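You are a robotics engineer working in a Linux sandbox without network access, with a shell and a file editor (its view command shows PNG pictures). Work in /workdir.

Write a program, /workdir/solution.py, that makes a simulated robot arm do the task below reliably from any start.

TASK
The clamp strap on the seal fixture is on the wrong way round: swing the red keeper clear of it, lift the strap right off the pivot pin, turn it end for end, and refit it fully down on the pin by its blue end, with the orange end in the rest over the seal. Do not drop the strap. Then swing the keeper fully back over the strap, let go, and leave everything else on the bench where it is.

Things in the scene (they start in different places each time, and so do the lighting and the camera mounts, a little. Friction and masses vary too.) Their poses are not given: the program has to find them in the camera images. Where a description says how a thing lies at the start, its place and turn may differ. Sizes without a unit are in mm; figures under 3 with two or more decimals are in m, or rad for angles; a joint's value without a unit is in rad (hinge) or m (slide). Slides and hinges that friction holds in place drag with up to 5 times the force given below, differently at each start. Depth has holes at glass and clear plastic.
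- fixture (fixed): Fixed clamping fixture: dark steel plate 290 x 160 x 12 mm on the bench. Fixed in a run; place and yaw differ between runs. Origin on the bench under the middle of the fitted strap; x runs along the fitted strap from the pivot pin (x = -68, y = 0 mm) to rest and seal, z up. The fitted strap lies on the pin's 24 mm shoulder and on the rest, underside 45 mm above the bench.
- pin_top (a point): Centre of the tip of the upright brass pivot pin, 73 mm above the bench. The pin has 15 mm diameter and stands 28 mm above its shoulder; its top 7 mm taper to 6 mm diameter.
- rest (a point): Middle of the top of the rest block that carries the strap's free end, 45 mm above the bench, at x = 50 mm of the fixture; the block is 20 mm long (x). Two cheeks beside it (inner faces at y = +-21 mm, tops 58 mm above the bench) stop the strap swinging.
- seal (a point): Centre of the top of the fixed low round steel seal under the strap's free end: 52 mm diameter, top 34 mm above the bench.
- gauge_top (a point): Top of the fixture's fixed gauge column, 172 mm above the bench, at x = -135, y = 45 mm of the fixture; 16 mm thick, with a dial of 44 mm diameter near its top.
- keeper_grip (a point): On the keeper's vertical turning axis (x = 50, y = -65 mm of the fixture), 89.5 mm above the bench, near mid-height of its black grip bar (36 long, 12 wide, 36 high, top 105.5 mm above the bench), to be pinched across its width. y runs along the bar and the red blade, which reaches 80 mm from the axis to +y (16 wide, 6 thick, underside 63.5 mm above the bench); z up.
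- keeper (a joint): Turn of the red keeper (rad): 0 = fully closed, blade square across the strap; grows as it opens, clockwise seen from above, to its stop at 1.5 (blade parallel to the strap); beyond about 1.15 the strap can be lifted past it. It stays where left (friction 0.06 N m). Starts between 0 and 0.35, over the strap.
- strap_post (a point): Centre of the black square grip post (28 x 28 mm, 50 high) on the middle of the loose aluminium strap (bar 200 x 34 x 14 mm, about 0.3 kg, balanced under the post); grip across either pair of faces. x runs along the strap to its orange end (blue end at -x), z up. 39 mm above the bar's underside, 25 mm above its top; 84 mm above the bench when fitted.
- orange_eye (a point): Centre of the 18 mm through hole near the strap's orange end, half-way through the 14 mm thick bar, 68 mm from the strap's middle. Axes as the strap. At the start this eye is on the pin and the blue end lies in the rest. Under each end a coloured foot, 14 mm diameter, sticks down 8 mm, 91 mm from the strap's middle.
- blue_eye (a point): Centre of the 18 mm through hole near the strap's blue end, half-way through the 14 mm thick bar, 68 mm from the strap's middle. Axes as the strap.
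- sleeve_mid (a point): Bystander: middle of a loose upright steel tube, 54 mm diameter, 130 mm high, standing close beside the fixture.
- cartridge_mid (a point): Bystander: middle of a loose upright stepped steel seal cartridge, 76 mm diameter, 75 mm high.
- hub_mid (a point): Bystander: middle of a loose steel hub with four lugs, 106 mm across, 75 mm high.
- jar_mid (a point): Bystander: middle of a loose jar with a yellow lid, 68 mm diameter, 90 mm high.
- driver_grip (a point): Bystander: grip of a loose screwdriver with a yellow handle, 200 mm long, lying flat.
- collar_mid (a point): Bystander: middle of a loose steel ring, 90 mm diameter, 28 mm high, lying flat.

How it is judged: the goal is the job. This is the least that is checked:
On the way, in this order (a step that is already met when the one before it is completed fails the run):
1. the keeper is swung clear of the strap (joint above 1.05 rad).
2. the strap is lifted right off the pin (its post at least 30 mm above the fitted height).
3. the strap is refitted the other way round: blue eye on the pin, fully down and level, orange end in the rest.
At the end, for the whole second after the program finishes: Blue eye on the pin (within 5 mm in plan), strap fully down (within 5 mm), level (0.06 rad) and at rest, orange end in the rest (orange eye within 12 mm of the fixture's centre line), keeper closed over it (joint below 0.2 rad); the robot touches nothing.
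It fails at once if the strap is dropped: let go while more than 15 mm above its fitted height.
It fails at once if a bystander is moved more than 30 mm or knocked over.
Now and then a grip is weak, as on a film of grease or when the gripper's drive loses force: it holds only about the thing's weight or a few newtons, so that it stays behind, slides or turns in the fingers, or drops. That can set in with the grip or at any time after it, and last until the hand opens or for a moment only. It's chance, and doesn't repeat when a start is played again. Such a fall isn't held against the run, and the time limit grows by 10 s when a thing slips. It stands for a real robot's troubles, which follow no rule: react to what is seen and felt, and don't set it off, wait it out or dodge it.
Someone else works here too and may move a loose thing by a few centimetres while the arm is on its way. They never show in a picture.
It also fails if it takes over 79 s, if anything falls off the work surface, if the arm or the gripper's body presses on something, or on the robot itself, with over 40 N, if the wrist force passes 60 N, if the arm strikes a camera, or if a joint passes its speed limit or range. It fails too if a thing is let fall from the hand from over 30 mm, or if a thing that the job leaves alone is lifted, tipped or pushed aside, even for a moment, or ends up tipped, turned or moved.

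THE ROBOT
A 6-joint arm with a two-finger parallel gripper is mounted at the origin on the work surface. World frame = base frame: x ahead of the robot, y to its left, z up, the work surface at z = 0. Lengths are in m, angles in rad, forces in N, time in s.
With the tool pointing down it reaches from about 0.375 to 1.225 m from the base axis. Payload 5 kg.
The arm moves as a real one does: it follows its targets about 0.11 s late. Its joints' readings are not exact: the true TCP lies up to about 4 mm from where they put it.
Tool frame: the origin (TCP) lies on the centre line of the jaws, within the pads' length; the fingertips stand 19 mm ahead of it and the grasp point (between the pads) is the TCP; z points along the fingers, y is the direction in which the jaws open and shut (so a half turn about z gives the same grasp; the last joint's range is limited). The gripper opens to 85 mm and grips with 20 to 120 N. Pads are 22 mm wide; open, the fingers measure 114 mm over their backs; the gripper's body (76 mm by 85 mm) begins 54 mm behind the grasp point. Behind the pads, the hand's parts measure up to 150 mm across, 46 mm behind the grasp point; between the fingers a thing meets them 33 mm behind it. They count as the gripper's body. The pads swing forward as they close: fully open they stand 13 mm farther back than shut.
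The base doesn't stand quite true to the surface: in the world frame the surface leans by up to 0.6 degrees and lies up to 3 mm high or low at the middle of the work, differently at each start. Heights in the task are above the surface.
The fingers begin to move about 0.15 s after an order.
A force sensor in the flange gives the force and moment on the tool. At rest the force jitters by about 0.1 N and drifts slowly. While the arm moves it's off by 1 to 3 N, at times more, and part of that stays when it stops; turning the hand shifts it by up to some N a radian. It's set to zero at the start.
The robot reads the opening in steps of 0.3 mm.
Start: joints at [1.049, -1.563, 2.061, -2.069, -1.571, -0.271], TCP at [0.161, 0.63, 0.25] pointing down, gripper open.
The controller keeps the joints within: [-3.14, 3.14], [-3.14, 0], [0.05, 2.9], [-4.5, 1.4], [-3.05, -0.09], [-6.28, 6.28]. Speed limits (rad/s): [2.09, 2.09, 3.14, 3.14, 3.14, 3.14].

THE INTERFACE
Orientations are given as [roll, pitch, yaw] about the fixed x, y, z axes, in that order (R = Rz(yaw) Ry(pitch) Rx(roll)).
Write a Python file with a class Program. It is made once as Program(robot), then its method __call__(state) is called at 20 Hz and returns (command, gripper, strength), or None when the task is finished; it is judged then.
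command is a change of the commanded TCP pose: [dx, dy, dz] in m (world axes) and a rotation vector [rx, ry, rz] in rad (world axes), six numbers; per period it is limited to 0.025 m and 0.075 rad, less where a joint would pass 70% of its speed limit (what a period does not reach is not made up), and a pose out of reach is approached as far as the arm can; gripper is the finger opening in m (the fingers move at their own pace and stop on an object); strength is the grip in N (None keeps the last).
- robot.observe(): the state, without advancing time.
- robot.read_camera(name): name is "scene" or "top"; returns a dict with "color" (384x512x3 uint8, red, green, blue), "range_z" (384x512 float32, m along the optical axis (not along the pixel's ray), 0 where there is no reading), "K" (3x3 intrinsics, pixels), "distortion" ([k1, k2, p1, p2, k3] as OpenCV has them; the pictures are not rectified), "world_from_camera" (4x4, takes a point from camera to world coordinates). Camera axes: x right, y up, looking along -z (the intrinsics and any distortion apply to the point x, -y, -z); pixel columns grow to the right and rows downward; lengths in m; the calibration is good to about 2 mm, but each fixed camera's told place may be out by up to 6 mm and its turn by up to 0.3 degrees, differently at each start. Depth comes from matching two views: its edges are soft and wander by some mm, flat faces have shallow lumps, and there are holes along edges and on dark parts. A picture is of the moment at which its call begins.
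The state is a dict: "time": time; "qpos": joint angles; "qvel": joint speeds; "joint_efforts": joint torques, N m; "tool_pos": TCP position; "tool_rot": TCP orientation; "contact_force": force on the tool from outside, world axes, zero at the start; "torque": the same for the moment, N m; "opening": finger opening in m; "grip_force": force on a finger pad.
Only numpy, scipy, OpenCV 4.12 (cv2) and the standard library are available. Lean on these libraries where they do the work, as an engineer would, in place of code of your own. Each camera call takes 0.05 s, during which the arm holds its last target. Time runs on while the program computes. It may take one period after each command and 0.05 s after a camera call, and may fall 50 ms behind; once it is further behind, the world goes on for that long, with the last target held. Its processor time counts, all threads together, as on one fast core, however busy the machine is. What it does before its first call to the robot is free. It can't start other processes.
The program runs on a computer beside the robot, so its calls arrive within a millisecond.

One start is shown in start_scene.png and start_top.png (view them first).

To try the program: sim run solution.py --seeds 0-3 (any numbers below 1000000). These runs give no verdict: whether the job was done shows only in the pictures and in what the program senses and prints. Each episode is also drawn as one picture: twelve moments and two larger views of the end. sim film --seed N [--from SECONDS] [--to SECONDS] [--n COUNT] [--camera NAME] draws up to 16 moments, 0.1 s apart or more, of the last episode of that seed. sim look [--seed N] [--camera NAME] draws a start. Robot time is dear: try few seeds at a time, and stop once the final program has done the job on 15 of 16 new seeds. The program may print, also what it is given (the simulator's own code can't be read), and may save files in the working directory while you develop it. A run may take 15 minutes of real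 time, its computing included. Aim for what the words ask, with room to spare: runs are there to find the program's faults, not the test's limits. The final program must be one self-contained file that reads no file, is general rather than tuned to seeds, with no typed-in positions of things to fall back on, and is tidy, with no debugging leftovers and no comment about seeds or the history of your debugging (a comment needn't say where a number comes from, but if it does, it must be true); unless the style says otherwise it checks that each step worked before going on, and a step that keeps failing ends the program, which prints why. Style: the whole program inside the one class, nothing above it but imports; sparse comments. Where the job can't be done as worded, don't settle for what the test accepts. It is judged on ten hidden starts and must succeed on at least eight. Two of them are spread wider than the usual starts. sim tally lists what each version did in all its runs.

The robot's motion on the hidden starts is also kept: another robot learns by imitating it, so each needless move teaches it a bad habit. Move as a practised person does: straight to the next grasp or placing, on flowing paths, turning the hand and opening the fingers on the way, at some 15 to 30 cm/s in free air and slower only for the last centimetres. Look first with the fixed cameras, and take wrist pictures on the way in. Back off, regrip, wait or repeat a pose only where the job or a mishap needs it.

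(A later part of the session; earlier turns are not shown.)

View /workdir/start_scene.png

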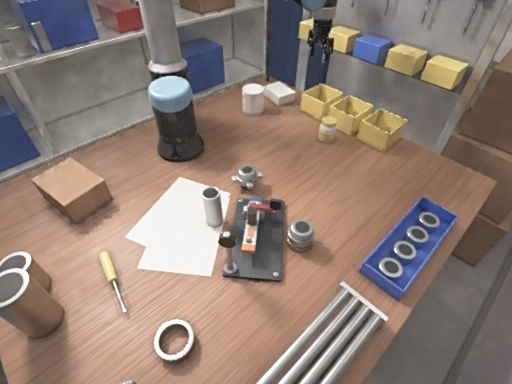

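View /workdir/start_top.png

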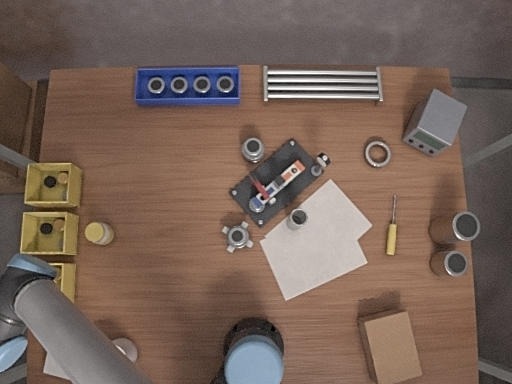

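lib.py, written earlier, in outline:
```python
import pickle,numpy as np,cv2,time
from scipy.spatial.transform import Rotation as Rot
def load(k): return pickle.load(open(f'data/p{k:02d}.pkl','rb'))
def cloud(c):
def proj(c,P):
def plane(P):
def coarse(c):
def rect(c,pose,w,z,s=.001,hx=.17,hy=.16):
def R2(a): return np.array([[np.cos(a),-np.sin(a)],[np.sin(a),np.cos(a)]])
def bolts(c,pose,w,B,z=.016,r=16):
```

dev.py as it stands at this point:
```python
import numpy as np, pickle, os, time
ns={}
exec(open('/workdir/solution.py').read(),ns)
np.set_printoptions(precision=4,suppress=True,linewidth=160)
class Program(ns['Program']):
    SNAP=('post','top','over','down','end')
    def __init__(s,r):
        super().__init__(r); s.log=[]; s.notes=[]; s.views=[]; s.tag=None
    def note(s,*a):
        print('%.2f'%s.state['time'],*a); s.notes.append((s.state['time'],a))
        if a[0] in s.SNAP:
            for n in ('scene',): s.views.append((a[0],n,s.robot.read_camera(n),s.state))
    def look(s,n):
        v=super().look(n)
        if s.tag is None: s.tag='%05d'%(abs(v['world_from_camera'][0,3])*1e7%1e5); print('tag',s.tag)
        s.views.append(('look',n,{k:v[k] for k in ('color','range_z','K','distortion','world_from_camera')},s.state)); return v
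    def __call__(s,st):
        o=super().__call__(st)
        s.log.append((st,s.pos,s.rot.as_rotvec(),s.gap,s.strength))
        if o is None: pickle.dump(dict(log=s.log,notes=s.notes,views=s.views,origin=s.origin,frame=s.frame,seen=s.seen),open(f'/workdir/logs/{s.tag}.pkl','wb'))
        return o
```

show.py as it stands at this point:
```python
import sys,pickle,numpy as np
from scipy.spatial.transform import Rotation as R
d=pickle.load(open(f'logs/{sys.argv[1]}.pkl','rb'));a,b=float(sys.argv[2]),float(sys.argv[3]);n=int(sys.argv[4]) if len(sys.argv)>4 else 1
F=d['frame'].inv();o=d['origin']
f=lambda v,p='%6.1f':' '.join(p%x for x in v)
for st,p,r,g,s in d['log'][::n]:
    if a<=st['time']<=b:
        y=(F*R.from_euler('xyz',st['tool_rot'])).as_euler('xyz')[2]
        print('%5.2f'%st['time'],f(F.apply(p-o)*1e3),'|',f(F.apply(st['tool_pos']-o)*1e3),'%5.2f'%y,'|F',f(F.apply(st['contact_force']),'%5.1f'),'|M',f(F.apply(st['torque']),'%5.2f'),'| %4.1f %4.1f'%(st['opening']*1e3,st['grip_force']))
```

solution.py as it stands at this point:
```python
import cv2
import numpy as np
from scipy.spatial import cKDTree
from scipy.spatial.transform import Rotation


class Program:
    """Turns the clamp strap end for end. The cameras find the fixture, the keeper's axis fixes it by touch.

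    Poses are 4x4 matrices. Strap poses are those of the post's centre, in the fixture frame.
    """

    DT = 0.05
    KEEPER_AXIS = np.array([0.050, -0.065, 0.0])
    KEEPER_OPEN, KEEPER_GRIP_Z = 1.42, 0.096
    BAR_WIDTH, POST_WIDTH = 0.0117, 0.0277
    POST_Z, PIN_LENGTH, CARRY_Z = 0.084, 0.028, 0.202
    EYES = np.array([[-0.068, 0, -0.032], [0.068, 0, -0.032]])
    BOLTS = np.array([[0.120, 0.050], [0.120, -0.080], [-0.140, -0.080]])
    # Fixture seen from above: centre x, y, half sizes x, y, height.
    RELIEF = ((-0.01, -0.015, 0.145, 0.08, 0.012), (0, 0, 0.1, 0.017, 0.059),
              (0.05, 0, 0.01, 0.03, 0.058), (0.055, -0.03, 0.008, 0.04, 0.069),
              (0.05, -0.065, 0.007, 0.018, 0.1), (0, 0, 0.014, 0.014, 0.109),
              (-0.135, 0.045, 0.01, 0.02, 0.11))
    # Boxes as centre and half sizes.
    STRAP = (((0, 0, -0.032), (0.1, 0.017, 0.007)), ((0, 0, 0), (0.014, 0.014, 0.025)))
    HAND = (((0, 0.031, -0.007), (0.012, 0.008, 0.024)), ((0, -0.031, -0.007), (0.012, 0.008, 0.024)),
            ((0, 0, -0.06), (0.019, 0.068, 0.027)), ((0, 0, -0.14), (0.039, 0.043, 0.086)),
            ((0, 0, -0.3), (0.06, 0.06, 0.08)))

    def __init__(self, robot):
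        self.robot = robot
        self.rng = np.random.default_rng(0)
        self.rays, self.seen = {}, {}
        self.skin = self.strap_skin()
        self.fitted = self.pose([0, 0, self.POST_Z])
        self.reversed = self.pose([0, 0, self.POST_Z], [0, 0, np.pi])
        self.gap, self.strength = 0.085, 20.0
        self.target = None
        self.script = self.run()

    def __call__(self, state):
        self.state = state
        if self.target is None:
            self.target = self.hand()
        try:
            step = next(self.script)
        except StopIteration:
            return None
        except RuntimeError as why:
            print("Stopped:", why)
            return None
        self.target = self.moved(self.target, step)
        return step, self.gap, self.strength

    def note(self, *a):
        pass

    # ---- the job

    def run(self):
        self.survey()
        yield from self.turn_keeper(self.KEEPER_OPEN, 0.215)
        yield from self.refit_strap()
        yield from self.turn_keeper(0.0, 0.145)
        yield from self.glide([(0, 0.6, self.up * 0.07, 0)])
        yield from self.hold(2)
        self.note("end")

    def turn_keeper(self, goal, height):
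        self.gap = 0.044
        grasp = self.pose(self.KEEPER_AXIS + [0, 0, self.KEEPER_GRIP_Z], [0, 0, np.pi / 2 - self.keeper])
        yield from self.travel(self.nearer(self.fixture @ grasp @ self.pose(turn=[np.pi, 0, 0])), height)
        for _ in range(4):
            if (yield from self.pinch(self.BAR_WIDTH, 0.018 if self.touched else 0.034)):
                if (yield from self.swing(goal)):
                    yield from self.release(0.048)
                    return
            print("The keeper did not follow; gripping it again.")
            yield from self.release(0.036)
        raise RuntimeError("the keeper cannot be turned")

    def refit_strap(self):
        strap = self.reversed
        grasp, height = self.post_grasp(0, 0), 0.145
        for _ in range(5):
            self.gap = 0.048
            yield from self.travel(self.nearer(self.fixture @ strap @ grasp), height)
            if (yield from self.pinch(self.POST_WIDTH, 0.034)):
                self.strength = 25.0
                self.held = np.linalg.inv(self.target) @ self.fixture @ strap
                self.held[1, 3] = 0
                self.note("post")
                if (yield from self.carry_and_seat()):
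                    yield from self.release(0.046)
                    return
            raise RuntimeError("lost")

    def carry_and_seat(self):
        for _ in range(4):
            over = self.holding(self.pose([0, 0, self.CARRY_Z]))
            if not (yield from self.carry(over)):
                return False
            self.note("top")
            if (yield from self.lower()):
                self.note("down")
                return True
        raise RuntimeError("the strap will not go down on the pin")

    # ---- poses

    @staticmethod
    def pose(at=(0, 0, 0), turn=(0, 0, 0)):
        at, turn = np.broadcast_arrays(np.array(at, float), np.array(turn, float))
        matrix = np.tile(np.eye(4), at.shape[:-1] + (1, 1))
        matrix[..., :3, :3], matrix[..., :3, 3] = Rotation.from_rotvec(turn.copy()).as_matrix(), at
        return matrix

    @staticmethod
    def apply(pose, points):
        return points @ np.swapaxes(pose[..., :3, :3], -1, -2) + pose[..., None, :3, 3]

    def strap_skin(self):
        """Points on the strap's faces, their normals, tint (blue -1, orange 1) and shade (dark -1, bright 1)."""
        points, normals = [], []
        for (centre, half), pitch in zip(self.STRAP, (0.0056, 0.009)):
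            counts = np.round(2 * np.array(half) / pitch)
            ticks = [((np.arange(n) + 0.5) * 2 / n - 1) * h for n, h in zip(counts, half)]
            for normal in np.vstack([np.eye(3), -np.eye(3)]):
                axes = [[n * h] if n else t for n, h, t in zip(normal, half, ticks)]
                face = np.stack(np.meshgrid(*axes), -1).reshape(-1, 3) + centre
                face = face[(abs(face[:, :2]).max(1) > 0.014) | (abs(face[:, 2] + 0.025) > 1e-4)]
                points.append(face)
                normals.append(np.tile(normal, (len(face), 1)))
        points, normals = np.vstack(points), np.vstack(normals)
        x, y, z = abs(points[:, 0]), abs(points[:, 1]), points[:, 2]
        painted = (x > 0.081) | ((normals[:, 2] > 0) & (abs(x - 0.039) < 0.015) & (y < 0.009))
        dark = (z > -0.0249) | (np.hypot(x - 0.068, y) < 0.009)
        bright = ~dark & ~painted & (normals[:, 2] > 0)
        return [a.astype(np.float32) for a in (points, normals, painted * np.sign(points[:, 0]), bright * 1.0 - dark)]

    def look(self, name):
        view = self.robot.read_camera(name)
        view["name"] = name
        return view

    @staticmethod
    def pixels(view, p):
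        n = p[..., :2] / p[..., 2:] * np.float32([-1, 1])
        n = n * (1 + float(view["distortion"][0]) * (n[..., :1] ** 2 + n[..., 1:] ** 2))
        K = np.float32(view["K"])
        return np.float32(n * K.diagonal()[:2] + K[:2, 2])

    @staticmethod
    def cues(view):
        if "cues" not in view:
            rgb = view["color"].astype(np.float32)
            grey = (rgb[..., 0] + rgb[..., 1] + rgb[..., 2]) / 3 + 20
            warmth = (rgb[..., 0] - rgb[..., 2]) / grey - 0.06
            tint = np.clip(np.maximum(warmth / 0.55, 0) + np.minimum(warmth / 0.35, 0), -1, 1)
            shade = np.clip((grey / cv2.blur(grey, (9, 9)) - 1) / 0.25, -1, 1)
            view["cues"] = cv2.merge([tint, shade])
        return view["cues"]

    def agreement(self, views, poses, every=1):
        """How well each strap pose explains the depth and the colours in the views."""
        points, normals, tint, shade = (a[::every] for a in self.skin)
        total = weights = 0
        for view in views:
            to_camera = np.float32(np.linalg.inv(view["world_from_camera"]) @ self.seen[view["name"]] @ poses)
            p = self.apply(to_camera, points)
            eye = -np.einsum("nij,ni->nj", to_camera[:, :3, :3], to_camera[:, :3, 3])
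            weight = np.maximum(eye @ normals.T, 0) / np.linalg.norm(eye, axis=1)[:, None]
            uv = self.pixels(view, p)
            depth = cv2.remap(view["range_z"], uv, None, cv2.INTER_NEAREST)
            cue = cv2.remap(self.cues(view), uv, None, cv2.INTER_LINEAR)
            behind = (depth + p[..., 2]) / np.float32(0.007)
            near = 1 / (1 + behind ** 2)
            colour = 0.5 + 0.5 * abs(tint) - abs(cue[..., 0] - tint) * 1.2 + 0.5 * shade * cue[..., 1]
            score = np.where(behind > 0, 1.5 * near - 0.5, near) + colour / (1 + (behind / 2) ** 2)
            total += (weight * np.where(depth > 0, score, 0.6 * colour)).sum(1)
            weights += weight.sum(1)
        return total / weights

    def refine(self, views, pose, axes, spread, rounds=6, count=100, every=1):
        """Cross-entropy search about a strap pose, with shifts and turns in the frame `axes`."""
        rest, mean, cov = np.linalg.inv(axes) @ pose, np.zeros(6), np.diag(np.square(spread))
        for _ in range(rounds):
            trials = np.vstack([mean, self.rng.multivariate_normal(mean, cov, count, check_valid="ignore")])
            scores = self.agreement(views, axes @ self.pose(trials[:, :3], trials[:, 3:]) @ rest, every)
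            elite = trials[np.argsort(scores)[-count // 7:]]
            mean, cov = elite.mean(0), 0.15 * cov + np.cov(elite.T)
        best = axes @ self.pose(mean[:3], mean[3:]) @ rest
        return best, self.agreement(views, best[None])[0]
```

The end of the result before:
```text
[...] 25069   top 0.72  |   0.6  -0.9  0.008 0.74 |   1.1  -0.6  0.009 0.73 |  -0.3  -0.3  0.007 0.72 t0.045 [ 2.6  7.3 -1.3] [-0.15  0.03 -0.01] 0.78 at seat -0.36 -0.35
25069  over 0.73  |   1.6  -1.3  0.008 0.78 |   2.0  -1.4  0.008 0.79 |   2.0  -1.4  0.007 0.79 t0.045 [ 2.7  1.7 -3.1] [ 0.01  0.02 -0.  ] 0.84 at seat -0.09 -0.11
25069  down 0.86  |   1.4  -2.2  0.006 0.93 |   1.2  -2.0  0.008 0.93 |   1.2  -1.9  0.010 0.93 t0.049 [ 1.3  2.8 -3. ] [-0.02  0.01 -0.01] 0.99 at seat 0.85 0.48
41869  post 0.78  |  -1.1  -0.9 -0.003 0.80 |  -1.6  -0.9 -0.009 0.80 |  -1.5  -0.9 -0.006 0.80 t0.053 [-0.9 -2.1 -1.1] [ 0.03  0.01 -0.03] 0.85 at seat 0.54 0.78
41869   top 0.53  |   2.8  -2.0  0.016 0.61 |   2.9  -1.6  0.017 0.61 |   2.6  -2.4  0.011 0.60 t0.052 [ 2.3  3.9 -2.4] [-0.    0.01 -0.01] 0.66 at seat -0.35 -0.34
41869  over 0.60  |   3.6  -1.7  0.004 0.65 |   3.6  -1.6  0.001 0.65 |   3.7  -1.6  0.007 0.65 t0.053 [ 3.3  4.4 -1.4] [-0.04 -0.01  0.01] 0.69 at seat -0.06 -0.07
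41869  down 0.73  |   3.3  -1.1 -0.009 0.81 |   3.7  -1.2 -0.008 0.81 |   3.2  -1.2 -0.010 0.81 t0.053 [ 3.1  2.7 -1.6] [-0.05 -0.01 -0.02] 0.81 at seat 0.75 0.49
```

```bash
cd /workdir; cat > solution.py <<'E'
import cv2
import numpy as np
from scipy.spatial.transform import Rotation


class Program:
    """Turns the clamp strap end for end: the cameras find the fixture, and touch on the keeper refines it.

    Poses are 4x4 matrices. A strap pose is that of the post's centre in the fixture frame.
    """

    DT = 0.05
    KEEPER_AXIS = np.array([0.050, -0.065, 0.0])
    KEEPER_OPEN, KEEPER_GRIP_Z = 1.42, 0.096
    BAR_WIDTH, POST_WIDTH = 0.0117, 0.0277
    POST_Z, CARRY_Z, HOP_Z, TRANSIT_Z = 0.084, 0.202, 0.145, 0.215
    GIVE = 0.00011  # sideways yield of the fingers, m per N m at the wrist
    EYES = np.array([[-0.068, 0, -0.032], [0.068, 0, -0.032]])
    BOLTS = np.array([[0.120, 0.050], [0.120, -0.080], [-0.140, -0.080]])
    # The fixture from above: centre x, y, half sizes x, y, height.
    RELIEF = ((-0.01, -0.015, 0.145, 0.08, 0.012), (0, 0, 0.1, 0.017, 0.059),
              (0.05, 0, 0.01, 0.03, 0.058), (0.055, -0.03, 0.008, 0.04, 0.069),
              (0.05, -0.065, 0.007, 0.018, 0.1), (0, 0, 0.014, 0.014, 0.109),
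              (-0.135, 0.045, 0.01, 0.02, 0.11))
    # Boxes: centre, half sizes.
    STRAP = (((0, 0, -0.032), (0.1, 0.017, 0.007)), ((0, 0, 0), (0.014, 0.014, 0.025)))
    HAND = (((0, 0.031, -0.008), (0.011, 0.008, 0.025)), ((0, -0.031, -0.008), (0.011, 0.008, 0.025)),
            ((0, 0, -0.062), (0.018, 0.068, 0.027)), ((0, 0, -0.14), (0.038, 0.043, 0.086)),
            ((0, 0, -0.3), (0.06, 0.06, 0.08)))

    def __init__(self, robot):
        self.robot = robot
        self.rng = np.random.default_rng(0)
        self.rays, self.seen = {}, {}
        self.skin = self.strap_skin()
        self.fitted = self.pose([0, 0, self.POST_Z])
        self.reversed = self.pose([0, 0, self.POST_Z], [0, 0, np.pi])
        self.axis_normal, self.axis_sum = np.eye(2) * 0.002, np.zeros(2)
        self.gap, self.strength = 0.085, 20.0
        self.target = None
        self.script = self.run()

    def __call__(self, state):
        self.state = state
        if self.target is None:
            self.target = self.hand()
        try:
            pose = next(self.script)
        except StopIteration:
            return None
        except RuntimeError as why:
            print("Stopped:", why)
            return None
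        step = np.concatenate(self.difference(self.target, pose))
        self.target = pose
        return step, self.gap, self.strength

    def note(self, *a):
        pass

    # The job. Each step is a generator that yields one target pose per period.

    def run(self):
        self.survey()
        yield from self.turn_keeper(self.KEEPER_OPEN, self.TRANSIT_Z, 0.034)
        height = yield from self.refit_strap()
        yield from self.turn_keeper(0.0, height, 0.0)
        yield from self.glide([(0, 0.6, self.up * 0.07, 0)])
        yield from self.hold(2)
        print("Done: strap refitted, keeper closed.")

    def turn_keeper(self, goal, height, feel_from):
        self.gap = 0.044
        grasp = self.pose(self.KEEPER_AXIS + [0, 0, self.KEEPER_GRIP_Z], [0, 0, np.pi / 2 - self.keeper])
        yield from self.travel(self.nearer(self.fixture @ grasp @ self.pose(turn=[np.pi, 0, 0])), height)
        for _ in range(4):
            if (yield from self.pinch(self.BAR_WIDTH, feel_from)) and (yield from self.swing(goal)):
                yield from self.release(0.046)
                return
            print("The keeper is not held firmly; gripping it again.")
            yield from self.release(0.034, 6)
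        raise RuntimeError("the keeper cannot be turned")

    def refit_strap(self):
        """Returns the height at which the hand can go on to the keeper."""
        strap, grasp, height = self.reversed, self.post_grasp(), self.HOP_Z
        for _ in range(5):
            self.gap = 0.048
            upright = strap is self.reversed
            goal = self.nearer(self.fixture @ strap @ grasp)
            yield from self.travel(goal, height) if upright else self.reach_in(goal)
            if (yield from self.grip_post(strap)) and (yield from self.carry_and_seat(upright)):
                yield from self.release(0.046)
                if upright:
                    return self.HOP_Z
                yield from self.back_out()
            else:
                print("The strap is not in the hand; looking for it.")
                yield from self.back_out()
            strap, grasp, height = yield from self.find_strap()
            if strap is self.fitted:
                return height
        raise RuntimeError("the strap keeps getting away")

    def grip_post(self, strap):
        for _ in range(3):
            if (yield from self.pinch(self.POST_WIDTH, 0.0)):
                self.strength = 32.0
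                self.held = self.squared(np.linalg.inv(self.target) @ self.fixture @ strap)
                return True
            missed = abs(self.state["opening"] - self.POST_WIDTH) > 0.003
            yield from self.release(0.046, 6)
            if missed:
                break
        return False

    def carry_and_seat(self, upright):
        for _ in range(4):
            if not (yield from self.carry(self.pose([0, 0, self.CARRY_Z]))):
                return False
            yield from self.check_grasp(0.003 if upright else 0.0)
            seated = yield from self.lower()
            if self.hand_empty():
                return False
            if seated or self.seen_seated():
                return True
            print("The strap is not down on the pin; lifting it to try again.")
            upright = False
        raise RuntimeError("the strap will not go down on the pin")

    # Contact moves

    def pinch(self, width, feel_from):
        """Closes the fingers, slowly from the opening `feel_from` on, and centres the hand on what they meet."""
        self.strength, self.gap = 20.0, feel_from
        yield from self.hold(2)
        self.tare = np.array(self.state["torque"])
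        jaw = self.target[:3, 1]
        middle, steady, before = jaw @ self.target[:3, 3], 0, 1.0
        for tick in range(30):
            self.gap = self.gap - 0.002 if self.gap > width else 0.0
            opening, give = self.state["opening"], jaw @ self.give()
            if abs(give) > 0.00008:
                slack = opening - width if opening > width + 0.0004 else 0
                middle = jaw @ self.state["tool_pos"] + give + np.sign(give) * slack / 2
            closed = abs(opening - width) < 0.002 and abs(give) < 0.0003
            steady = steady + 1 if tick > 2 and not self.gap and abs(opening - before) < 0.0005 else 0
            if closed and self.state["grip_force"] > 12:
                self.gap = 0.0
                return True
            if steady > 6:
                break
            before = opening
            yield self.shifted(jaw * np.clip(middle - jaw @ self.target[:3, 3], -0.003, 0.003))
        return False

    def swing(self, goal):
        """Turns the pinched keeper. Its axis lies on the jaws' mid-plane throughout, which locates the fixture."""
        self.strength = 50.0
        level = self.surveyed[:3, :2]
        centre = self.apply(self.surveyed, self.KEEPER_AXIS[None])[0]
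        turn, first, start = self.keeper - goal, self.keeper, self.target
        path = self.path([(0, self.duration(abs(turn), 1.2), 0, self.up * turn)])
        for pose in path + path[-1:] * 3:
            bar, jaw = (level.T @ self.hand()[:3, :2]).T
            here = (self.state["tool_pos"] + self.give() - centre) @ level
            self.axis_normal += np.outer(jaw, jaw)
            self.axis_sum += jaw * (jaw @ here)
            axis = np.linalg.solve(self.axis_normal, self.axis_sum)
            self.fixture = self.surveyed @ self.pose([*axis, 0])
            self.keeper = first - self.up @ self.difference(start, self.target)[1]
            if self.state["opening"] > self.BAR_WIDTH + 0.003:
                return False
            if abs(self.up @ (self.state["torque"] - self.tare)) > 1.3:
                if abs(self.keeper - goal) > 0.08:
                    raise RuntimeError("the keeper is blocked")
                break
            aim = here + (here - axis) @ bar * (pose[:3, 0] @ level - bar)
            step = self.shifted(level @ np.clip(aim - (self.target[:3, 3] - centre) @ level, -0.0015, 0.0015))
            step[:3, :3] = pose[:3, :3]
            yield step
        return self.state["opening"] < self.BAR_WIDTH + 0.001

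    def carry(self, goal):
        """Lifts the strap clear, levels it and turns it to the pose `goal`. False if it leaves the hand."""
        start, end = self.target, self.holding(goal)
        normal = (start @ self.held)[:3, 2]
        lean = np.cross(normal, self.up)
        lean *= np.arccos(np.clip(normal @ self.up, -1, 1)) / max(np.linalg.norm(lean), 1e-9)
        shift, turn = self.difference(self.pose(turn=lean) @ start, end)[0], None
        shift = end[:3, 3] - start[:3, 3]
        turn = self.difference(self.pose(turn=lean) @ start, end)[1]
        if np.linalg.norm(turn) > 3 and turn @ self.up * self.state["qpos"][5] < 0:
            turn *= 1 - 2 * np.pi / np.linalg.norm(turn)
        rise = self.up * (self.up @ shift)
        t_rise = self.duration(np.linalg.norm(rise), 0.22)
        t_lean = self.duration(np.linalg.norm(lean), 0.9)
        tilted = np.linalg.norm(lean) > 0.1 or end[:3, 2] @ self.up > -0.99
        t_turn = max(self.duration(np.linalg.norm(turn), 0.9 if tilted else 1.42),
                     self.duration(np.linalg.norm(shift - rise), 0.2))
        legs = [(0, t_rise, rise, 0), (0.45 * t_rise, t_lean, 0, lean),
                (max(0.68 * t_rise, 0.45 * t_rise + t_lean - 0.2), t_turn, shift - rise, turn)]
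        yield from self.glide(legs, self.hand_empty)
        if tilted and not self.hand_empty():
            yield from self.settle()
        return not self.hand_empty()

    def check_grasp(self, tolerance):
        """Sees whether the strap has slid or turned between the pads, and makes up for it."""
        yield from self.hold(1)
        hand = np.linalg.inv(self.fixture) @ self.hand()
        view, expected = self.look("scene"), hand @ self.held
        seen, score = self.refine([view], expected, hand, [0.003, 0, 0.014, 0, 0.14, 0], 5, 70)
        error = np.linalg.norm(self.apply(seen, self.EYES) - self.apply(expected, self.EYES), axis=1).max()
        self.note("grasp", self.difference(expected, seen), error, score, self.agreement([view], expected[None]))
        if score > 0.35 and error > 2 * tolerance:
            seen, _ = self.refine([view], seen, hand, [0.003, 0, 0.004, 0, 0.05, 0])
            print(f"The strap sits {error * 1000:.0f} mm off in the hand; correcting.")
            self.held = np.linalg.inv(hand) @ seen
            yield from self.move(self.holding(self.pose([0, 0, seen[2, 3]])))

    def lower(self):
        """Lowers the strap, giving way to the pin's taper. True if it comes to bear at the fitted height."""
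        seat = self.holding(self.fitted)[:3, 3]
        free, speed, pressed = [self.force()], 0.0, 0
        while not self.hand_empty() and pressed < 20:
            aimed, height = self.up @ (self.target[:3, 3] - seat), self.up @ (self.state["tool_pos"] - seat)
            force = self.force() - np.median(free, axis=0)
            push = self.up @ force
            side = force - self.up * push
            if height < -0.006:
                break
            if push > (9 if height > 0.04 else 5.5) or np.linalg.norm(side) > 10:
                yield self.shifted(self.up * (height - aimed) + np.clip(side * 0.00006, -0.0005, 0.0005))
                if height < 0.004:
                    self.note("seated", height, push)
                    return True
                speed, pressed = 0.0, pressed + 1
                continue
            if height > 0.04:
                free.append(self.force())
            limit = np.sqrt(0.04 ** 2 + 1.2 * (aimed - 0.036)) if aimed > 0.036 else np.clip(7 * aimed, 0.011, 0.04)
            speed = min(speed + 0.05, limit, 0.012 if pressed else 0.22)
            yield self.shifted(-self.up * speed * self.DT)
        self.note("unseated", height, pressed)
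        return False

    def release(self, gap, periods=4):
        self.gap = gap
        yield from self.hold(periods)

    # Recovery after a slip

    def on_pin(self, strap):
        """The seated pose that `strap` amounts to, if any."""
        for seated in (self.fitted, self.reversed):
            if np.linalg.norm(self.apply(strap, self.EYES) - self.apply(seated, self.EYES), axis=1).max() < 0.0085:
                return seated
        return None

    def glance(self, views):
        """Which way round the strap is seen to lie on the pin; None if it is elsewhere."""
        fits = [self.refine(views, pose, pose, [0.003, 0.003, 0.005, 0, 0.06, 0.03])
                for pose in (self.fitted, self.reversed)]
        strap, score = max(fits, key=lambda fit: fit[1])
        self.note("glance", [(self.difference(self.fitted, f[0]), f[1]) for f in fits])
        return self.on_pin(strap) if score > 0.5 else None

    def seen_seated(self):
        return self.glance([self.look("scene")]) is self.fitted

    def back_out(self):
        """Withdraws the fingers along their length until they are clear of the fixture."""
        self.gap = 0.048
        if self.up @ (self.target[:3, 3] - self.fixture[:3, 3]) < self.HOP_Z:
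            yield from self.move(self.shifted(-0.06 * self.target[:3, 2]))
        yield from self.hold(4)

    def find_strap(self):
        """Returns the strap's pose, a grasp on it, and the height at which to go there."""
        strap = self.glance([self.look("scene")])
        if strap is not None:
            return strap, self.post_grasp(), max(self.HOP_Z, self.up @ (self.target[:3, 3] - self.fixture[:3, 3]))
        # The arm has to stand aside for the top camera.
        bearing = np.arctan2(self.fixture[1, 3], self.fixture[0, 3]) + 0.85
        x_axis = self.target[:3, 0] if abs(self.target[2, 0]) < 0.7 else np.cross(self.target[:3, 1], self.up)
        aside = self.pose([0.6 * np.cos(bearing), 0.6 * np.sin(bearing), 0.25],
                          [0, 0, np.arctan2(x_axis[1], x_axis[0]) + 0.85]) @ self.pose(turn=[np.pi, 0, 0])
        yield from self.travel(aside, 0.25)
        yield from self.settle()
        views = [self.look("top"), self.look("scene")]
        angle = self.keeper_angle(views[0])
        if angle is not None and abs(angle - self.keeper) > 0.15:
            self.keeper = angle
        strap = self.search_strap(views)
        seated = self.on_pin(strap)
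        if self.keeper < 1.2 and seated is not self.fitted:
            yield from self.turn_keeper(self.KEEPER_OPEN, self.TRANSIT_Z, 0.0)
        if seated is not None:
            return seated, self.post_grasp(), self.TRANSIT_Z
        return strap, self.choose_grasp(strap, views), self.TRANSIT_Z

    def search_strap(self, views):
        """Tries poses that put the strap's blue end on something blue and its bar through something raised."""
        points, tint = self.surroundings(views)
        near = (np.linalg.norm(points[:, :2], axis=1) < 0.36) & (points[:, 2] > 0.008) & (points[:, 2] < 0.16)
        points, tint = points[near], tint[near]
        blue, raised = points[tint < -0.6], points[(points[:, 2] > 0.02) | (tint > 0.9)]
        if len(blue) < 3:
            raise RuntimeError("the strap is nowhere to be seen")
        _, distinct = np.unique(np.floor(blue / 0.012), axis=0, return_index=True)
        ends = blue[self.rng.choice(distinct, 60000)]
        along = raised[self.rng.integers(len(raised), size=len(ends))] - ends
        length = np.linalg.norm(along, axis=1)
        keep = np.flatnonzero((length > 0.11) & (length < 0.2))[:9000]
        ends, along = ends[keep], along[keep] / length[keep, None]
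        roll = self.rng.choice([0, 0, -np.pi / 2, np.pi / 2, np.pi], len(keep)) + self.rng.normal(0, 0.35, len(keep))
        turns = Rotation.from_euler("xyz", np.c_[roll, -np.arcsin(along[:, 2]), np.arctan2(along[:, 1], along[:, 0])])
        poses = self.pose(ends - [0, 0, 0.006] + turns.apply([0.091, 0, 0.032]), turns.as_rotvec())
        scores = np.concatenate([self.agreement(views, batch, 5) for batch in np.array_split(poses, 20)])
        fits = [self.refine(views, pose, pose @ self.pose([0, 0, -0.032]), [0.007, 0.005, 0.005, 0.3, 0.06, 0.06], 5, 70, 3)
                for pose in poses[np.argsort(scores)[-14:]]]
        fits = [self.refine(views, pose, pose @ self.pose([0, 0, -0.032]), [0.004, 0.003, 0.003, 0.15, 0.03, 0.03], 7)
                for pose, _ in sorted(fits, key=lambda fit: fit[1])[-3:]]
        strap, score = max(fits, key=lambda fit: fit[1])
        self.note("search", strap[:3, 3], Rotation.from_matrix(strap[:3, :3]).as_euler("xyz"), [f[1] for f in fits])
        if score < 0.35:
            raise RuntimeError("the strap is nowhere to be seen")
        return strap

    def choose_grasp(self, strap, views):
        """The grasp on the post with the most room for the hand, both where the strap lies and on the fixture."""
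        points = self.surroundings(views)[0]
        points = points[(points[:, 2] > 0.025) & (np.linalg.norm(points[:, :2] - strap[:2, 3], axis=1) < 0.45)]
        points = points[self.distance(self.STRAP, strap, points) > 0.012]
        options = []
        for yaw in (0, np.pi / 2):
            for lean in np.linspace(-0.6, 0.6, 9):
                grasp = self.post_grasp(yaw, lean)
                raised = self.pose([0, 0, 0.006 * np.hypot(*strap[:2, 2])]) @ strap @ grasp
                grasp, tilt = np.linalg.inv(strap) @ raised, np.arccos(-raised[2, 2])
                if tilt < 1.15:
                    room = min(self.room(raised, points), self.room(self.fitted @ grasp, points))
                    options.append((min(room, 0.012) - 0.004 * (abs(lean) + tilt) - 0.001 * yaw, room, grasp, yaw, lean))
        _, room, grasp, *info = max(options, key=lambda option: option[0], default=(0, -1, None))
        self.note("choose", room, info, [(round(o[1] * 1e3), o[3], round(o[4], 2)) for o in options])
        if room < 0:
            raise RuntimeError("the strap lies where the hand cannot get at its post")
        return grasp

    def room(self, hand, points):
        """Clearance of the hand at a pose and on the way in to it."""
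        clear = [np.partition(self.distance(self.HAND, hand @ self.pose([0, 0, -back]), points), 3)[3]
                 for back in (0, 0.03, 0.06)]
        return min(clear)

    def distance(self, boxes, pose, points):
        local = self.apply(np.linalg.inv(pose), points)
        return np.min([(abs(local - centre) - half).max(1) for centre, half in boxes], axis=0)

    def reach_in(self, goal):
        """Comes in along the fingers, stopping if they touch something."""
        yield from self.travel(goal @ self.pose([0, 0, -0.06]), self.TRANSIT_Z + 0.02)
        yield from self.settle()
        zero = self.force()
        yield from self.glide([(0, 0.5, 0.042 * goal[:3, 2], 0), (0.3, 0.9, 0.018 * goal[:3, 2], 0)],
                              lambda: np.linalg.norm(self.force() - zero) > 9)
        if np.linalg.norm(self.force() - zero) > 9:
            yield self.hand() @ self.pose([0, 0, -0.002])

    # Free moves

    def travel(self, goal, height):
        """Up to `height`, across and down in one blended move, bowed outwards if it would pass near the base."""
        here = self.target[:3, 3]
        shift, turn = self.difference(self.target, goal)
        drop = max(height - self.up @ (goal[:3, 3] - self.fixture[:3, 3]), 0)
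        rise = self.up @ shift + drop
        across = shift - self.up * (self.up @ shift)
        upright = min(-goal[2, 2], -self.target[2, 2]) > 0.99
        t_rise, t_drop = self.duration(abs(rise), 0.25), self.duration(drop, 0.2)
        t_across = max(self.duration(np.linalg.norm(across), 0.3),
                       self.duration(np.linalg.norm(turn), 1.4 if upright else 0.9))
        start = 0.6 * t_rise if rise > 0.005 else 0
        legs = [(0, t_rise if start else t_across, self.up * rise, 0), (start, t_across, across, turn),
                (max(start + t_across - min(0.55 * t_drop, 0.7 * drop / 0.12), 0), t_drop, -self.up * drop, 0)]
        middle = (here + across / 2) * [1, 1, 0]
        if np.linalg.norm(across) > 0.3 and np.linalg.norm(middle) < 0.45:
            bow = middle * (0.45 / np.linalg.norm(middle) - 1)
            legs += [(start, t_across / 2, bow, 0), (start + t_across / 2, t_across / 2, -bow, 0)]
        yield from self.glide(legs)

    def move(self, goal):
        shift, turn = self.difference(self.target, goal)
        duration = max(self.duration(np.linalg.norm(shift), 0.15), self.duration(np.linalg.norm(turn), 0.8))
        yield from self.glide([(0, duration, shift, turn)])

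    def settle(self):
        """Makes up for any part of a move that the joints' speed limits cut short."""
        yield from self.hold(6)
        goal = self.target
        shift, turn = self.difference(self.hand(), goal)
        if np.linalg.norm(shift) > 0.0015 or np.linalg.norm(turn) > 0.01:
            self.note("settle", shift, turn)
            self.target = self.hand()
            yield from self.move(goal)
            yield from self.hold(4)

    def hold(self, periods):
        for _ in range(periods):
            yield self.target

    def glide(self, legs, stop=lambda: False):
        for pose in self.path(legs):
            if stop():
                return
            yield pose

    def path(self, legs):
        """Poses along overlapping legs (start time, duration, shift, turn), each eased in and out."""
        t = np.arange(self.DT, max(leg[0] + leg[1] for leg in legs) + self.DT, self.DT)
        poses = np.tile(self.target, (len(t), 1, 1))
        for start, duration, shift, turn in legs:
            ramp, u = min(0.35, duration / 2), np.clip(t - start, 0, duration)
            v = np.minimum(u, duration - u)
            share = np.where(v < ramp, v - ramp / np.pi * np.sin(np.pi * v / ramp), 2 * v - ramp) / 2 / (duration - ramp)
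            share = np.where(u < duration / 2, share, 1 - share)[:, None] * np.ones(3)
            poses[:, :3, 3] += share * shift
            poses[:, :3, :3] = Rotation.from_rotvec(share * turn).as_matrix() @ poses[:, :3, :3]
        return list(poses)

    @staticmethod
    def duration(distance, speed):
        cruise = distance / speed
        return cruise + 0.35 if cruise > 0.35 else max(np.sqrt(1.4 * cruise), 0.1)

    # The hand and what it feels

    def hand(self):
        return self.pose(self.state["tool_pos"], Rotation.from_euler("xyz", self.state["tool_rot"]).as_rotvec())

    def force(self):
        return np.array(self.state["contact_force"])

    def give(self):
        """The shift of the hand that would relieve the side load on the fingers."""
        return self.GIVE * np.cross(self.state["torque"] - self.tare, self.target[:3, 2])

    def hand_empty(self):
        return self.state["opening"] < self.POST_WIDTH - 0.006

    def shifted(self, shift):
        return self.pose(shift) @ self.target

    def holding(self, strap):
        return self.fixture @ strap @ np.linalg.inv(self.held)

    def nearer(self, grasp):
        """Of a grasp and its half turn, the one that the wrist reaches with less turning."""
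        swung = np.arctan2(*grasp[1::-1, 3]) - np.arctan2(*self.target[1::-1, 3])
        neutral = self.pose(turn=[0, 0, swung / 2]) @ self.target
        return min((grasp, grasp @ self.pose(turn=[0, 0, np.pi])),
                   key=lambda pose: np.linalg.norm(self.difference(neutral, pose)[1]))

    def post_grasp(self, yaw=0.0, lean=0.0):
        return self.pose([0, 0, 0.005], [0, 0, yaw]) @ self.pose(turn=[0, lean, 0]) @ self.pose(turn=[np.pi, 0, 0])

    def squared(self, held):
        """The strap's pose in the hand once the pads have centred the post and pressed its faces flat."""
        face = held[:3, np.argmax(abs(held[1, :2]))]
        held = self.pose(turn=np.cross(face, [0, np.sign(face[1]), 0])) @ held
        held[1, 3] = 0
        return held

    @staticmethod
    def pose(at=(0, 0, 0), turn=(0, 0, 0)):
        at, turn = np.broadcast_arrays(np.array(at, float), np.array(turn, float))
        matrix = np.tile(np.eye(4), at.shape[:-1] + (1, 1))
        matrix[..., :3, :3], matrix[..., :3, 3] = Rotation.from_rotvec(turn.copy()).as_matrix(), at
        return matrix

    @staticmethod
    def apply(pose, points):
        return points @ np.swapaxes(pose[..., :3, :3], -1, -2) + pose[..., None, :3, 3]

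    @staticmethod
    def difference(a, b):
        return b[:3, 3] - a[:3, 3], Rotation.from_matrix(b[:3, :3] @ a[:3, :3].T).as_rotvec()

    # Finding the fixture

    def survey(self):
        """Finds the fixture in each camera's own picture of the world; their mean is the first estimate."""
        top, scene = self.look("top"), self.look("scene")
        clouds = [self.cloud(view)[view["range_z"] > 0] for view in (top, scene)]
        planes = [self.bench_plane(cloud) for cloud in clouds]
        from_top = self.match_bolts(top, planes[0], self.match_relief(clouds[0], planes[0]), 2)
        if from_top is None:
            raise RuntimeError("the fixture's bolt heads cannot be made out")
        from_scene = self.match_bolts(scene, planes[1], from_top, 1)
        if from_scene is None:
            from_scene = from_top
        self.seen = {"top": self.on_plane(planes[0], from_top), "scene": self.on_plane(planes[1], from_scene)}
        self.surveyed = self.on_plane(np.mean(planes, axis=0), (from_top + from_scene) / 2)
        self.surveyed[2, 3] *= 0.6  # the bench is known to lie near z = 0
        self.fixture, self.up = self.surveyed, self.surveyed[:3, 2]
        self.keeper = self.keeper_angle(top)
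        self.note("survey", from_top, from_scene, self.keeper)
        if self.keeper is None:
            raise RuntimeError("the keeper cannot be seen")

    @staticmethod
    def bench_plane(points):
        p = points[::7]
        p = p[(abs(p[:, 2]) < 0.03) & (abs(p[:, 0] - 0.55) < 0.33) & (abs(p[:, 1]) < 0.5)]
        terms, keep = np.c_[p[:, :2], np.ones(len(p))], np.ones(len(p), bool)
        for band in (0.01, 0.006, 0.005, 0.005):
            plane = np.linalg.lstsq(terms[keep], p[keep, 2], rcond=None)[0]
            keep = abs(terms @ plane - p[:, 2]) < band
        return plane

    def on_plane(self, plane, place):
        x, y, yaw = place
        return self.pose([x, y, plane @ [x, y, 1]], [plane[1], -plane[0], 0]) @ self.pose(turn=[0, 0, yaw])

    def match_relief(self, points, plane):
        """Rough x, y and yaw, from correlating the fixture's relief with a height map of the bench."""
        cell, corner, shape = 0.01, np.array([0.1, -0.7]), (100, 140)
        height = np.clip(points[:, 2] - points[:, :2] @ plane[:2] - plane[2], 0, 0.11)
        ij = np.floor((points[:, :2] - corner) / cell).astype(int)
        keep = ((ij >= 0) & (ij < shape)).all(1)
        index = np.ravel_multi_index(ij[keep].T, shape)
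        total, count = (np.bincount(index, w, np.prod(shape)).reshape(shape) for w in (height[keep], None))
        relief = np.float32(total / np.maximum(count, 1))
        X, Y = (np.mgrid[:111, :111] - 55) * cell / 3
        best = (-1,)
        for yaw in np.arange(60) * np.pi / 30:
            x, y = X * np.cos(yaw) + Y * np.sin(yaw), Y * np.cos(yaw) - X * np.sin(yaw)
            model = np.zeros(X.shape, np.float32)
            for cx, cy, hx, hy, z in self.RELIEF:
                model[(abs(x - cx) <= hx) & (abs(y - cy) <= hy)] = z
            model = cv2.blur(model, (5, 5))[1::3, 1::3]
            mask = np.float32(model > 0.002)
            model = (model - model[mask > 0].mean()) * mask
            spread = cv2.filter2D(relief ** 2, -1, mask) - cv2.filter2D(relief, -1, mask) ** 2 / mask.sum()
            score = cv2.filter2D(relief, -1, model / np.linalg.norm(model)) / np.sqrt(np.maximum(spread, 0) + 0.012)
            at = np.unravel_index(score.argmax(), shape)
            best = max(best, (score[at], *(corner + (np.array(at) + 0.5) * cell), yaw))
        if best[0] < 0.65:
            raise RuntimeError("the fixture is nowhere to be seen")
        return np.array(best[1:])

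    def match_bolts(self, view, plane, place, needed):
        """Refines x, y and yaw on the plate's bright bolt heads; None if too few are seen."""
        frame = self.on_plane(plane, place)
        grid = np.moveaxis(np.mgrid[-35:36, -35:36, 16:17][..., 0], 0, -1) * 0.001
        radius = np.hypot(*np.mgrid[-12:13, -12:13])
        head = cv2.GaussianBlur(np.float32(radius < 7), (0, 0), 1.5)
        heads = []
        for bolt in self.BOLTS:
            patch = self.apply(frame, grid + [*bolt, 0])
            score = np.nan_to_num(cv2.matchTemplate(self.sample(view, patch).min(2), head, cv2.TM_CCOEFF_NORMED,
                                                    mask=np.float32(radius < 12.5)))
            peak = np.maximum(score - score.max() + 0.08, 0)
            i, j = np.unravel_index(score.argmax(), score.shape)
            peak[np.hypot(*(np.indices(score.shape).T - [i, j]).T) > 4] = 0
            at = (patch[12:-12, 12:-12, :2] * peak[..., None]).sum((0, 1)) / peak.sum()
            heads.append((score.max(), complex(*bolt), complex(*at)))
        self.note("bolts", [h[0] for h in heads])
        heads = sorted((h for h in heads if h[0] > 0.75), key=lambda h: -h[0])
        while len(heads) >= needed:
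            _, model, found = np.array(heads).T
            a, b = (model - model.mean()) * np.exp(1j * place[2]), found - found.mean()
            turn = np.angle(np.vdot(a, b))
            if abs(a * np.exp(1j * turn) - b).max() < 0.002:
                origin = found.mean() - model.mean() * np.exp(1j * (place[2] + turn))
                return np.array([origin.real, origin.imag, place[2] + turn])
            heads.pop()
        return None

    def keeper_angle(self, view):
        """The turn at which the blade's outline covers the most red; None if there is none."""
        angles = np.arange(-0.1, 1.6, 0.01)
        blade = np.mgrid[-0.008:0.0081:0.002, 0.026:0.078:0.002, 0.0695:0.07].reshape(3, -1).T
        turned = self.seen[view["name"]] @ self.pose(self.KEEPER_AXIS, np.outer(angles, [0, 0, -1]))
        r, g, b = np.moveaxis(self.sample(view, self.apply(turned, blade)), -1, 0)
        red = np.maximum(r - g - 2 * np.maximum(g - b, 0), 0).mean(1)
        return angles[red.argmax()] if red.max() > 10 else None

    # Seeing the strap

    def strap_skin(self):
        """Points on the strap's faces, their normals, tint (blue -1, orange 1) and shade (dark -1, bright 1)."""
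        points, normals = [], []
        for (centre, half), pitch in zip(self.STRAP, (0.0056, 0.009)):
            counts = np.round(2 * np.array(half) / pitch)
            ticks = [((np.arange(n) + 0.5) * 2 / n - 1) * h for n, h in zip(counts, half)]
            for normal in np.vstack([np.eye(3), -np.eye(3)]):
                axes = [[n * h] if n else t for n, h, t in zip(normal, half, ticks)]
                face = np.stack(np.meshgrid(*axes), -1).reshape(-1, 3) + centre
                face = face[(abs(face[:, :2]).max(1) > 0.014) | (abs(face[:, 2] + 0.025) > 1e-4)]
                points.append(face)
                normals.append(np.tile(normal, (len(face), 1)))
        points, normals = np.vstack(points), np.vstack(normals)
        x, y, z = abs(points[:, 0]), abs(points[:, 1]), points[:, 2]
        painted = (x > 0.081) | ((normals[:, 2] > 0) & (abs(x - 0.039) < 0.015) & (y < 0.009))
        dark = (z > -0.0249) | (np.hypot(x - 0.068, y) < 0.009)
        bright = ~dark & ~painted & (normals[:, 2] > 0)
        order = self.rng.permutation(len(points))
        return [np.float32(a[order]) for a in (points, normals, painted * np.sign(points[:, 0]), bright * 1.0 - dark)]

    def agreement(self, views, poses, every=1):
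        """How well each strap pose explains the depth and the colours in the views."""
        points, normals, tint, shade = (a[::every] for a in self.skin)
        total = weights = 0
        for view in views:
            to_camera = np.float32(np.linalg.inv(view["world_from_camera"]) @ self.seen[view["name"]] @ poses)
            p = self.apply(to_camera, points)
            eye = -np.einsum("nij,ni->nj", to_camera[:, :3, :3], to_camera[:, :3, 3])
            weight = np.maximum(eye @ normals.T, 0) / np.linalg.norm(eye, axis=1)[:, None]
            uv = self.pixels(view, p)
            depth = cv2.remap(view["range_z"], uv, None, cv2.INTER_NEAREST)
            cue = cv2.remap(self.cues(view), uv, None, cv2.INTER_LINEAR)
            behind = (depth + p[..., 2] - 0.0025) / 0.007  # soft edges make the narrow bar read a little far
            near = 1 / (1 + behind ** 2)
            colour = 0.5 + 0.5 * abs(tint) - 1.2 * abs(cue[..., 0] - tint) + 0.5 * shade * cue[..., 1]
            score = np.where(behind > 0, 1.5 * near - 0.5, near) + colour / (1 + (behind / 2) ** 2)
            total += (weight * np.where(depth > 0, score, 0.6 * colour)).sum(1)
            weights += weight.sum(1)
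        return total / weights

    def refine(self, views, pose, axes, spread, rounds=6, count=100, every=1):
        """Cross-entropy search about a strap pose, with shifts and turns in the frame `axes`."""
        rest, mean, cov = np.linalg.inv(axes) @ pose, np.zeros(6), np.diag(np.square(spread))
        for _ in range(rounds):
            trials = np.vstack([mean, self.rng.multivariate_normal(mean, cov, count, check_valid="ignore")])
            scores = self.agreement(views, axes @ self.pose(trials[:, :3], trials[:, 3:]) @ rest, every)
            elite = trials[np.argsort(scores)[-count // 7:]]
            mean, cov = elite.mean(0), 0.15 * cov + np.cov(elite.T)
        best = axes @ self.pose(mean[:3], mean[3:]) @ rest
        return best, self.agreement(views, best[None])[0]

    # Cameras

    def look(self, name):
        return {**self.robot.read_camera(name), "name": name}

    def cloud(self, view):
        name, depth = view["name"], view["range_z"]
        if name not in self.rays:
            grid = np.float32(np.indices(depth.shape)[::-1].reshape(2, -1).T)
            n = cv2.undistortPoints(grid[:, None], view["K"], view["distortion"]).reshape(*depth.shape, 2)
            self.rays[name] = np.dstack([n[..., 0], -n[..., 1], -np.ones(depth.shape)])
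        return self.apply(view["world_from_camera"], self.rays[name] * depth[..., None])

    def surroundings(self, views):
        """All points seen, in the fixture frame, and their tints."""
        points = [self.apply(np.linalg.inv(self.seen[v["name"]]), self.cloud(v)[v["range_z"] > 0]) for v in views]
        return np.vstack(points), np.concatenate([self.cues(v)[v["range_z"] > 0, 0] for v in views])

    @staticmethod
    def pixels(view, p):
        n = p[..., :2] / p[..., 2:] * np.float32([-1, 1])
        n = n * (1 + float(view["distortion"][0]) * (n[..., :1] ** 2 + n[..., 1:] ** 2))
        K = np.float32(view["K"])
        return np.float32(n * K.diagonal()[:2] + K[:2, 2])

    def sample(self, view, points):
        uv = self.pixels(view, self.apply(np.linalg.inv(view["world_from_camera"]), points))
        return np.float32(cv2.remap(view["color"], uv, None, cv2.INTER_CUBIC))

    @staticmethod
    def cues(view):
        """Per pixel: tint (blue -1, orange 1) and shade against the neighbourhood (dark -1, bright 1)."""
        if "cues" not in view:
            r, g, b = cv2.split(np.float32(view["color"]))
            grey = (r + g + b) / 3 + 20
            warmth = (r - b) / grey - 0.06
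            tint = np.clip(np.maximum(warmth / 0.55, 0) + np.minimum(warmth / 0.35, 0), -1, 1)
            view["cues"] = cv2.merge([tint, np.clip((grey / cv2.blur(grey, (9, 9)) - 1) / 0.25, -1, 1)])
        return view["cues"]
E
cat > dev.py <<'E'
import numpy as np, pickle, os, time
ns={}
exec(open('/workdir/solution.py').read(),ns)
np.set_printoptions(precision=4,suppress=True,linewidth=200,legacy='1.25')
class Dev(ns['Program']):
    def __init__(s,r):
        super().__init__(r); s.log=[]; s.notes=[]; s.views=[]; s.tag=None
    def note(s,*a):
        print('%.2f'%s.state['time'],*a); s.notes.append((s.state['time'],a))
    def look(s,n):
        v=super().look(n)
        if s.tag is None: s.tag='%05d_%d'%(abs(v['world_from_camera'][0,3])*1e7%1e5,time.time()%1e4); print('tag',s.tag)
        s.views.append(('%.1f'%s.state['time'],n,dict(v),s.state)); return v
    def tamper(s,o): return o
    def __call__(s,st):
        o=super().__call__(st)
        s.log.append((st,s.target,s.gap,s.strength))
        if o is None or len(s.log)%40==0: pickle.dump(dict(log=s.log,notes=s.notes,views=s.views,fixture=s.fixture,seen=s.seen),open(f'/workdir/logs/{s.tag}.pkl','wb'))
        if o is None: return None
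        assert np.linalg.norm(o[0][:3])<.025 and np.linalg.norm(o[0][3:])<.075,o
        return s.tamper(o)
Program=Dev
E
cat > show.py <<'E'
import sys,pickle,numpy as np
from scipy.spatial.transform import Rotation as R
d=pickle.load(open(f'logs/{sys.argv[1]}.pkl','rb'));a,b=float(sys.argv[2]),float(sys.argv[3]);n=int(sys.argv[4]) if len(sys.argv)>4 else 1
F=R.from_matrix(d['fixture'][:3,:3]).inv();o=d['fixture'][:3,3]
f=lambda v,p='%6.1f':' '.join(p%x for x in v)
for st,p,g,s in d['log'][::n]:
    if a<=st['time']<=b:
        y=(F*R.from_euler('xyz',st['tool_rot'])).as_euler('xyz')[2]
        print('%5.2f'%st['time'],f(F.apply(p[:3,3]-o)*1e3),'|',f(F.apply(st['tool_pos']-o)*1e3),'%5.2f'%y,'|F',f(F.apply(st['contact_force']),'%5.1f'),'|M',f(F.apply(st['torque']),'%5.2f'),'| %4.1f %4.1f'%(st['opening']*1e3,st['grip_force']))
E
cat > t2.py <<'E'
from lib import *
from solution import Program
class Rb:
    def __init__(s,d,i): s.d=d;s.i=i
    def read_camera(s,n): return s.d[n][s.i]
for k in range(12):
  for i in range(2):
    P=Program(Rb(load(k),i));P.note=lambda *a:print(*[np.round(x,4) if not isinstance(x,str) else x for x in a],end=' ');t=time.time();P.survey();print('%.2f'%(time.time()-t))
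  v=[P.look('top'),P.look('scene')];t=time.time();s=P.search_strap(v);print(P.on_pin(s) is P.reversed,time.time()-t)
  p=P.surroundings(v)[0];q=p[(p[:,2]>.11)&(p[:,2]<.14)&(abs(p[:,0])<.1)&(p[:,1]>.04)&(p[:,1]<.2)];print('   sleeve',np.median(q,0),np.percentile(q[:,1],2))
E
OMP_NUM_THREADS=1 python3 t2.py
```

```text
bolts [0.9491 0.965  0.9378] bolts [0.9022 0.9009 0.9593] survey [ 0.5532 -0.0014  0.7446] [ 0.5457 -0.0031  0.7458] 0.19 0.74
bolts [0.9545 0.9637 0.9412] bolts [0.9034 0.9068 0.9624] survey [ 0.5532 -0.0013  0.7447] [ 0.5457 -0.0031  0.7456] 0.19 0.71
search [-0.001   0.0031  0.0843] [ 0.1226  0.02   -3.1416] [0.8879 0.8834 0.8839] True 1.4355709552764893
   sleeve [0.0379 0.1199 0.1167] 0.09111740077227416
bolts [0.977  0.9397 0.9415] bolts [0.9539 0.9593 0.9711] survey [ 0.5519 -0.1537  1.7084] [ 0.555  -0.1528  1.7107] 0.24 0.63
bolts [0.9761 0.9422 0.9316] bolts [0.9578 0.957  0.9693] survey [ 0.5519 -0.1537  1.7085] [ 0.555  -0.1528  1.7107] 0.23 0.64
search [-0.0006  0.0013  0.0844] [0.0571 0.0114 3.1107] [0.9157 0.9267 0.9265] True 1.2727715969085693
   sleeve [-0.0276  0.1161  0.1155] 0.08795828048914306
bolts [0.9796 0.9714 0.9667] bolts [0.9301 0.65   0.9736] survey [0.5322 0.0491 2.3349] [0.5362 0.04   2.3347] 0.2 0.54
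bolts [0.9796 0.9697 0.9667] bolts [0.9366 0.4912 0.9739] survey [0.5322 0.0491 2.3348] [0.5361 0.0402 2.3342] 0.19 0.61
search [-0.0009  0.0023  0.0822] [ 0.1276 -0.0185 -3.1383] [0.751  0.7512 0.7521] True 1.163412094116211
   sleeve [-0.045   0.1175  0.1177] 0.09711906318284777
bolts [0.9274 0.9479 0.9354] bolts [0.9774 0.9696 0.9088] survey [ 0.6118 -0.0771  0.8762] [ 0.6044 -0.0738  0.8765] 0.09 0.66
bolts [0.9248 0.9517 0.9368] bolts [0.9764 0.9685 0.9048] survey [ 0.6118 -0.0771  0.8763] [ 0.6045 -0.0738  0.8766] 0.09 0.55
search [0.0014 0.0018 0.0835] [0.093  0.0054 3.1195] [0.9542 0.9531 0.9558] True 1.296515941619873
   sleeve [0.0105 0.106  0.1152] 0.09185891473536155
bolts [0.9646 0.956  0.979 ] bolts [0.8766 0.9362 0.9678] survey [ 0.5812 -0.0652  0.8525] [ 0.582  -0.0629  0.8566] 0.29 0.59
bolts [0.9579 0.9692 0.9775] bolts [0.8717 0.9372 0.9669] survey [ 0.5811 -0.0653  0.8524] [ 0.5819 -0.0628  0.8567] 0.29 0.62
search [0.0017 0.0016 0.0838] [0.066  0.0147 3.1377] [0.9806 0.9737 0.9719] True 1.2946715354919434
   sleeve [0.0037 0.1183 0.115 ] 0.10046619395235726
bolts [0.9797 0.978  0.9768] bolts [0.6094 0.8881 0.9626] survey [0.5915 0.1838 1.105 ] [0.5924 0.1866 1.0966] 0.25 0.61
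bolts [0.9781 0.9763 0.9772] bolts [0.6189 0.8849 0.9613] survey [0.5915 0.1838 1.1049] [0.5924 0.1866 1.0962] 0.24 0.62
search [-0.      0.0017  0.0845] [ 0.0018 -0.005  -3.1046] [0.8828 0.881  0.8903] True 1.3509433269500732
   sleeve [-0.0045  0.1155  0.116 ] 0.0891938984671612
bolts [0.954  0.9488 0.9673] bolts [0.8905 0.542  0.9742] survey [ 0.5143 -0.0174  1.2013] [ 0.5137 -0.0185  1.2132] 0.01 0.51
bolts [0.9545 0.9468 0.966 ] bolts [0.8954 0.5427 0.9727] survey [ 0.5143 -0.0174  1.2009] [ 0.5136 -0.0185  1.2136] 0.01 0.53
search [0.0004 0.0014 0.0836] [ 0.0578 -0.0058  3.1335] [0.8389 0.8371 0.8286] True 1.1137211322784424
   sleeve [0.0402 0.1184 0.1166] 0.09144380059081282
bolts [0.9474 0.9517 0.9583] bolts [0.8592 0.8866 0.9301] survey [0.419  0.2607 2.0581] [0.4254 0.2614 2.0581] 0.05 0.50
bolts [0.9498 0.951  0.9575] bolts [0.8617 0.8963 0.9278] survey [0.419  0.2609 2.0576] [0.4253 0.2616 2.0576] 0.05 0.50
search [0.0014 0.0001 0.083 ] [ 0.0206 -0.0174 -3.1307] [0.7842 0.7797 0.7851] True 1.1035265922546387
   sleeve [0.0013 0.1114 0.1184] 0.08904271169994847
bolts [0.9504 0.9629 0.9677] bolts [0.8425 0.9617 0.9761] survey [0.4847 0.014  1.3601] [0.4883 0.0138 1.3585] 0.24 0.52
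bolts [0.9547 0.9665 0.9591] bolts [0.8299 0.9621 0.9754] survey [0.4847 0.0139 1.3601] [0.4883 0.0138 1.3585] 0.24 0.46
search [ 0.0018 -0.0001  0.0834] [0.0225 0.009  3.1169] [0.8189 0.8125 0.82  ] True 1.0929300785064697
   sleeve [-0.0305  0.1023  0.1162] 0.08137561602703229
bolts [0.9723 0.9422 0.95  ] bolts [0.964  0.9468 0.9811] survey [ 0.595  -0.0683  0.7684] [ 0.595  -0.0715  0.772 ] 0.34 0.68
bolts [0.9728 0.9393 0.9511] bolts [0.966  0.946  0.9805] survey [ 0.5951 -0.0684  0.7682] [ 0.595  -0.0715  0.7722] 0.33 0.68
search [0.0002 0.0018 0.0843] [ 0.0228 -0.0035  3.1238] [0.9863 0.9694 0.9817] True 1.427499771118164
   sleeve [0.0108 0.1159 0.1155] 0.086292549371764
bolts [0.9557 0.9785 0.9526] bolts [0.9548 0.9599 0.9779] survey [ 0.5549 -0.1776  0.9691] [ 0.5593 -0.1735  0.9733] 0.15 0.65
bolts [0.9617 0.9737 0.9469] bolts [0.9527 0.9574 0.9796] survey [ 0.5549 -0.1776  0.9689] [ 0.5594 -0.1735  0.9736] 0.15 0.62
search [-0.0003  0.0022  0.0834] [0.1681 0.0084 3.1373] [0.9694 0.9706 0.9777] True 1.4580528736114502
   sleeve [0.0363 0.123  0.118 ] 0.09366627000854318
bolts [0.9582 0.9352 0.9651] bolts [0.9836 0.8697 0.9801] survey [ 0.5031 -0.1308  2.0383] [ 0.4934 -0.1289  2.0422] -0.0 0.64
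bolts [0.9639 0.9356 0.9628] bolts [0.9815 0.8711 0.9771] survey [ 0.5031 -0.1308  2.0384] [ 0.4933 -0.1289  2.0421] -0.01 0.63
search [-0.0002  0.001   0.083 ] [ 0.0497 -0.0044 -3.1317] [0.7904 0.8064 0.792 ] True 1.399627447128296
   sleeve [-0.0057  0.1154  0.1179] 0.09166952916065106
```

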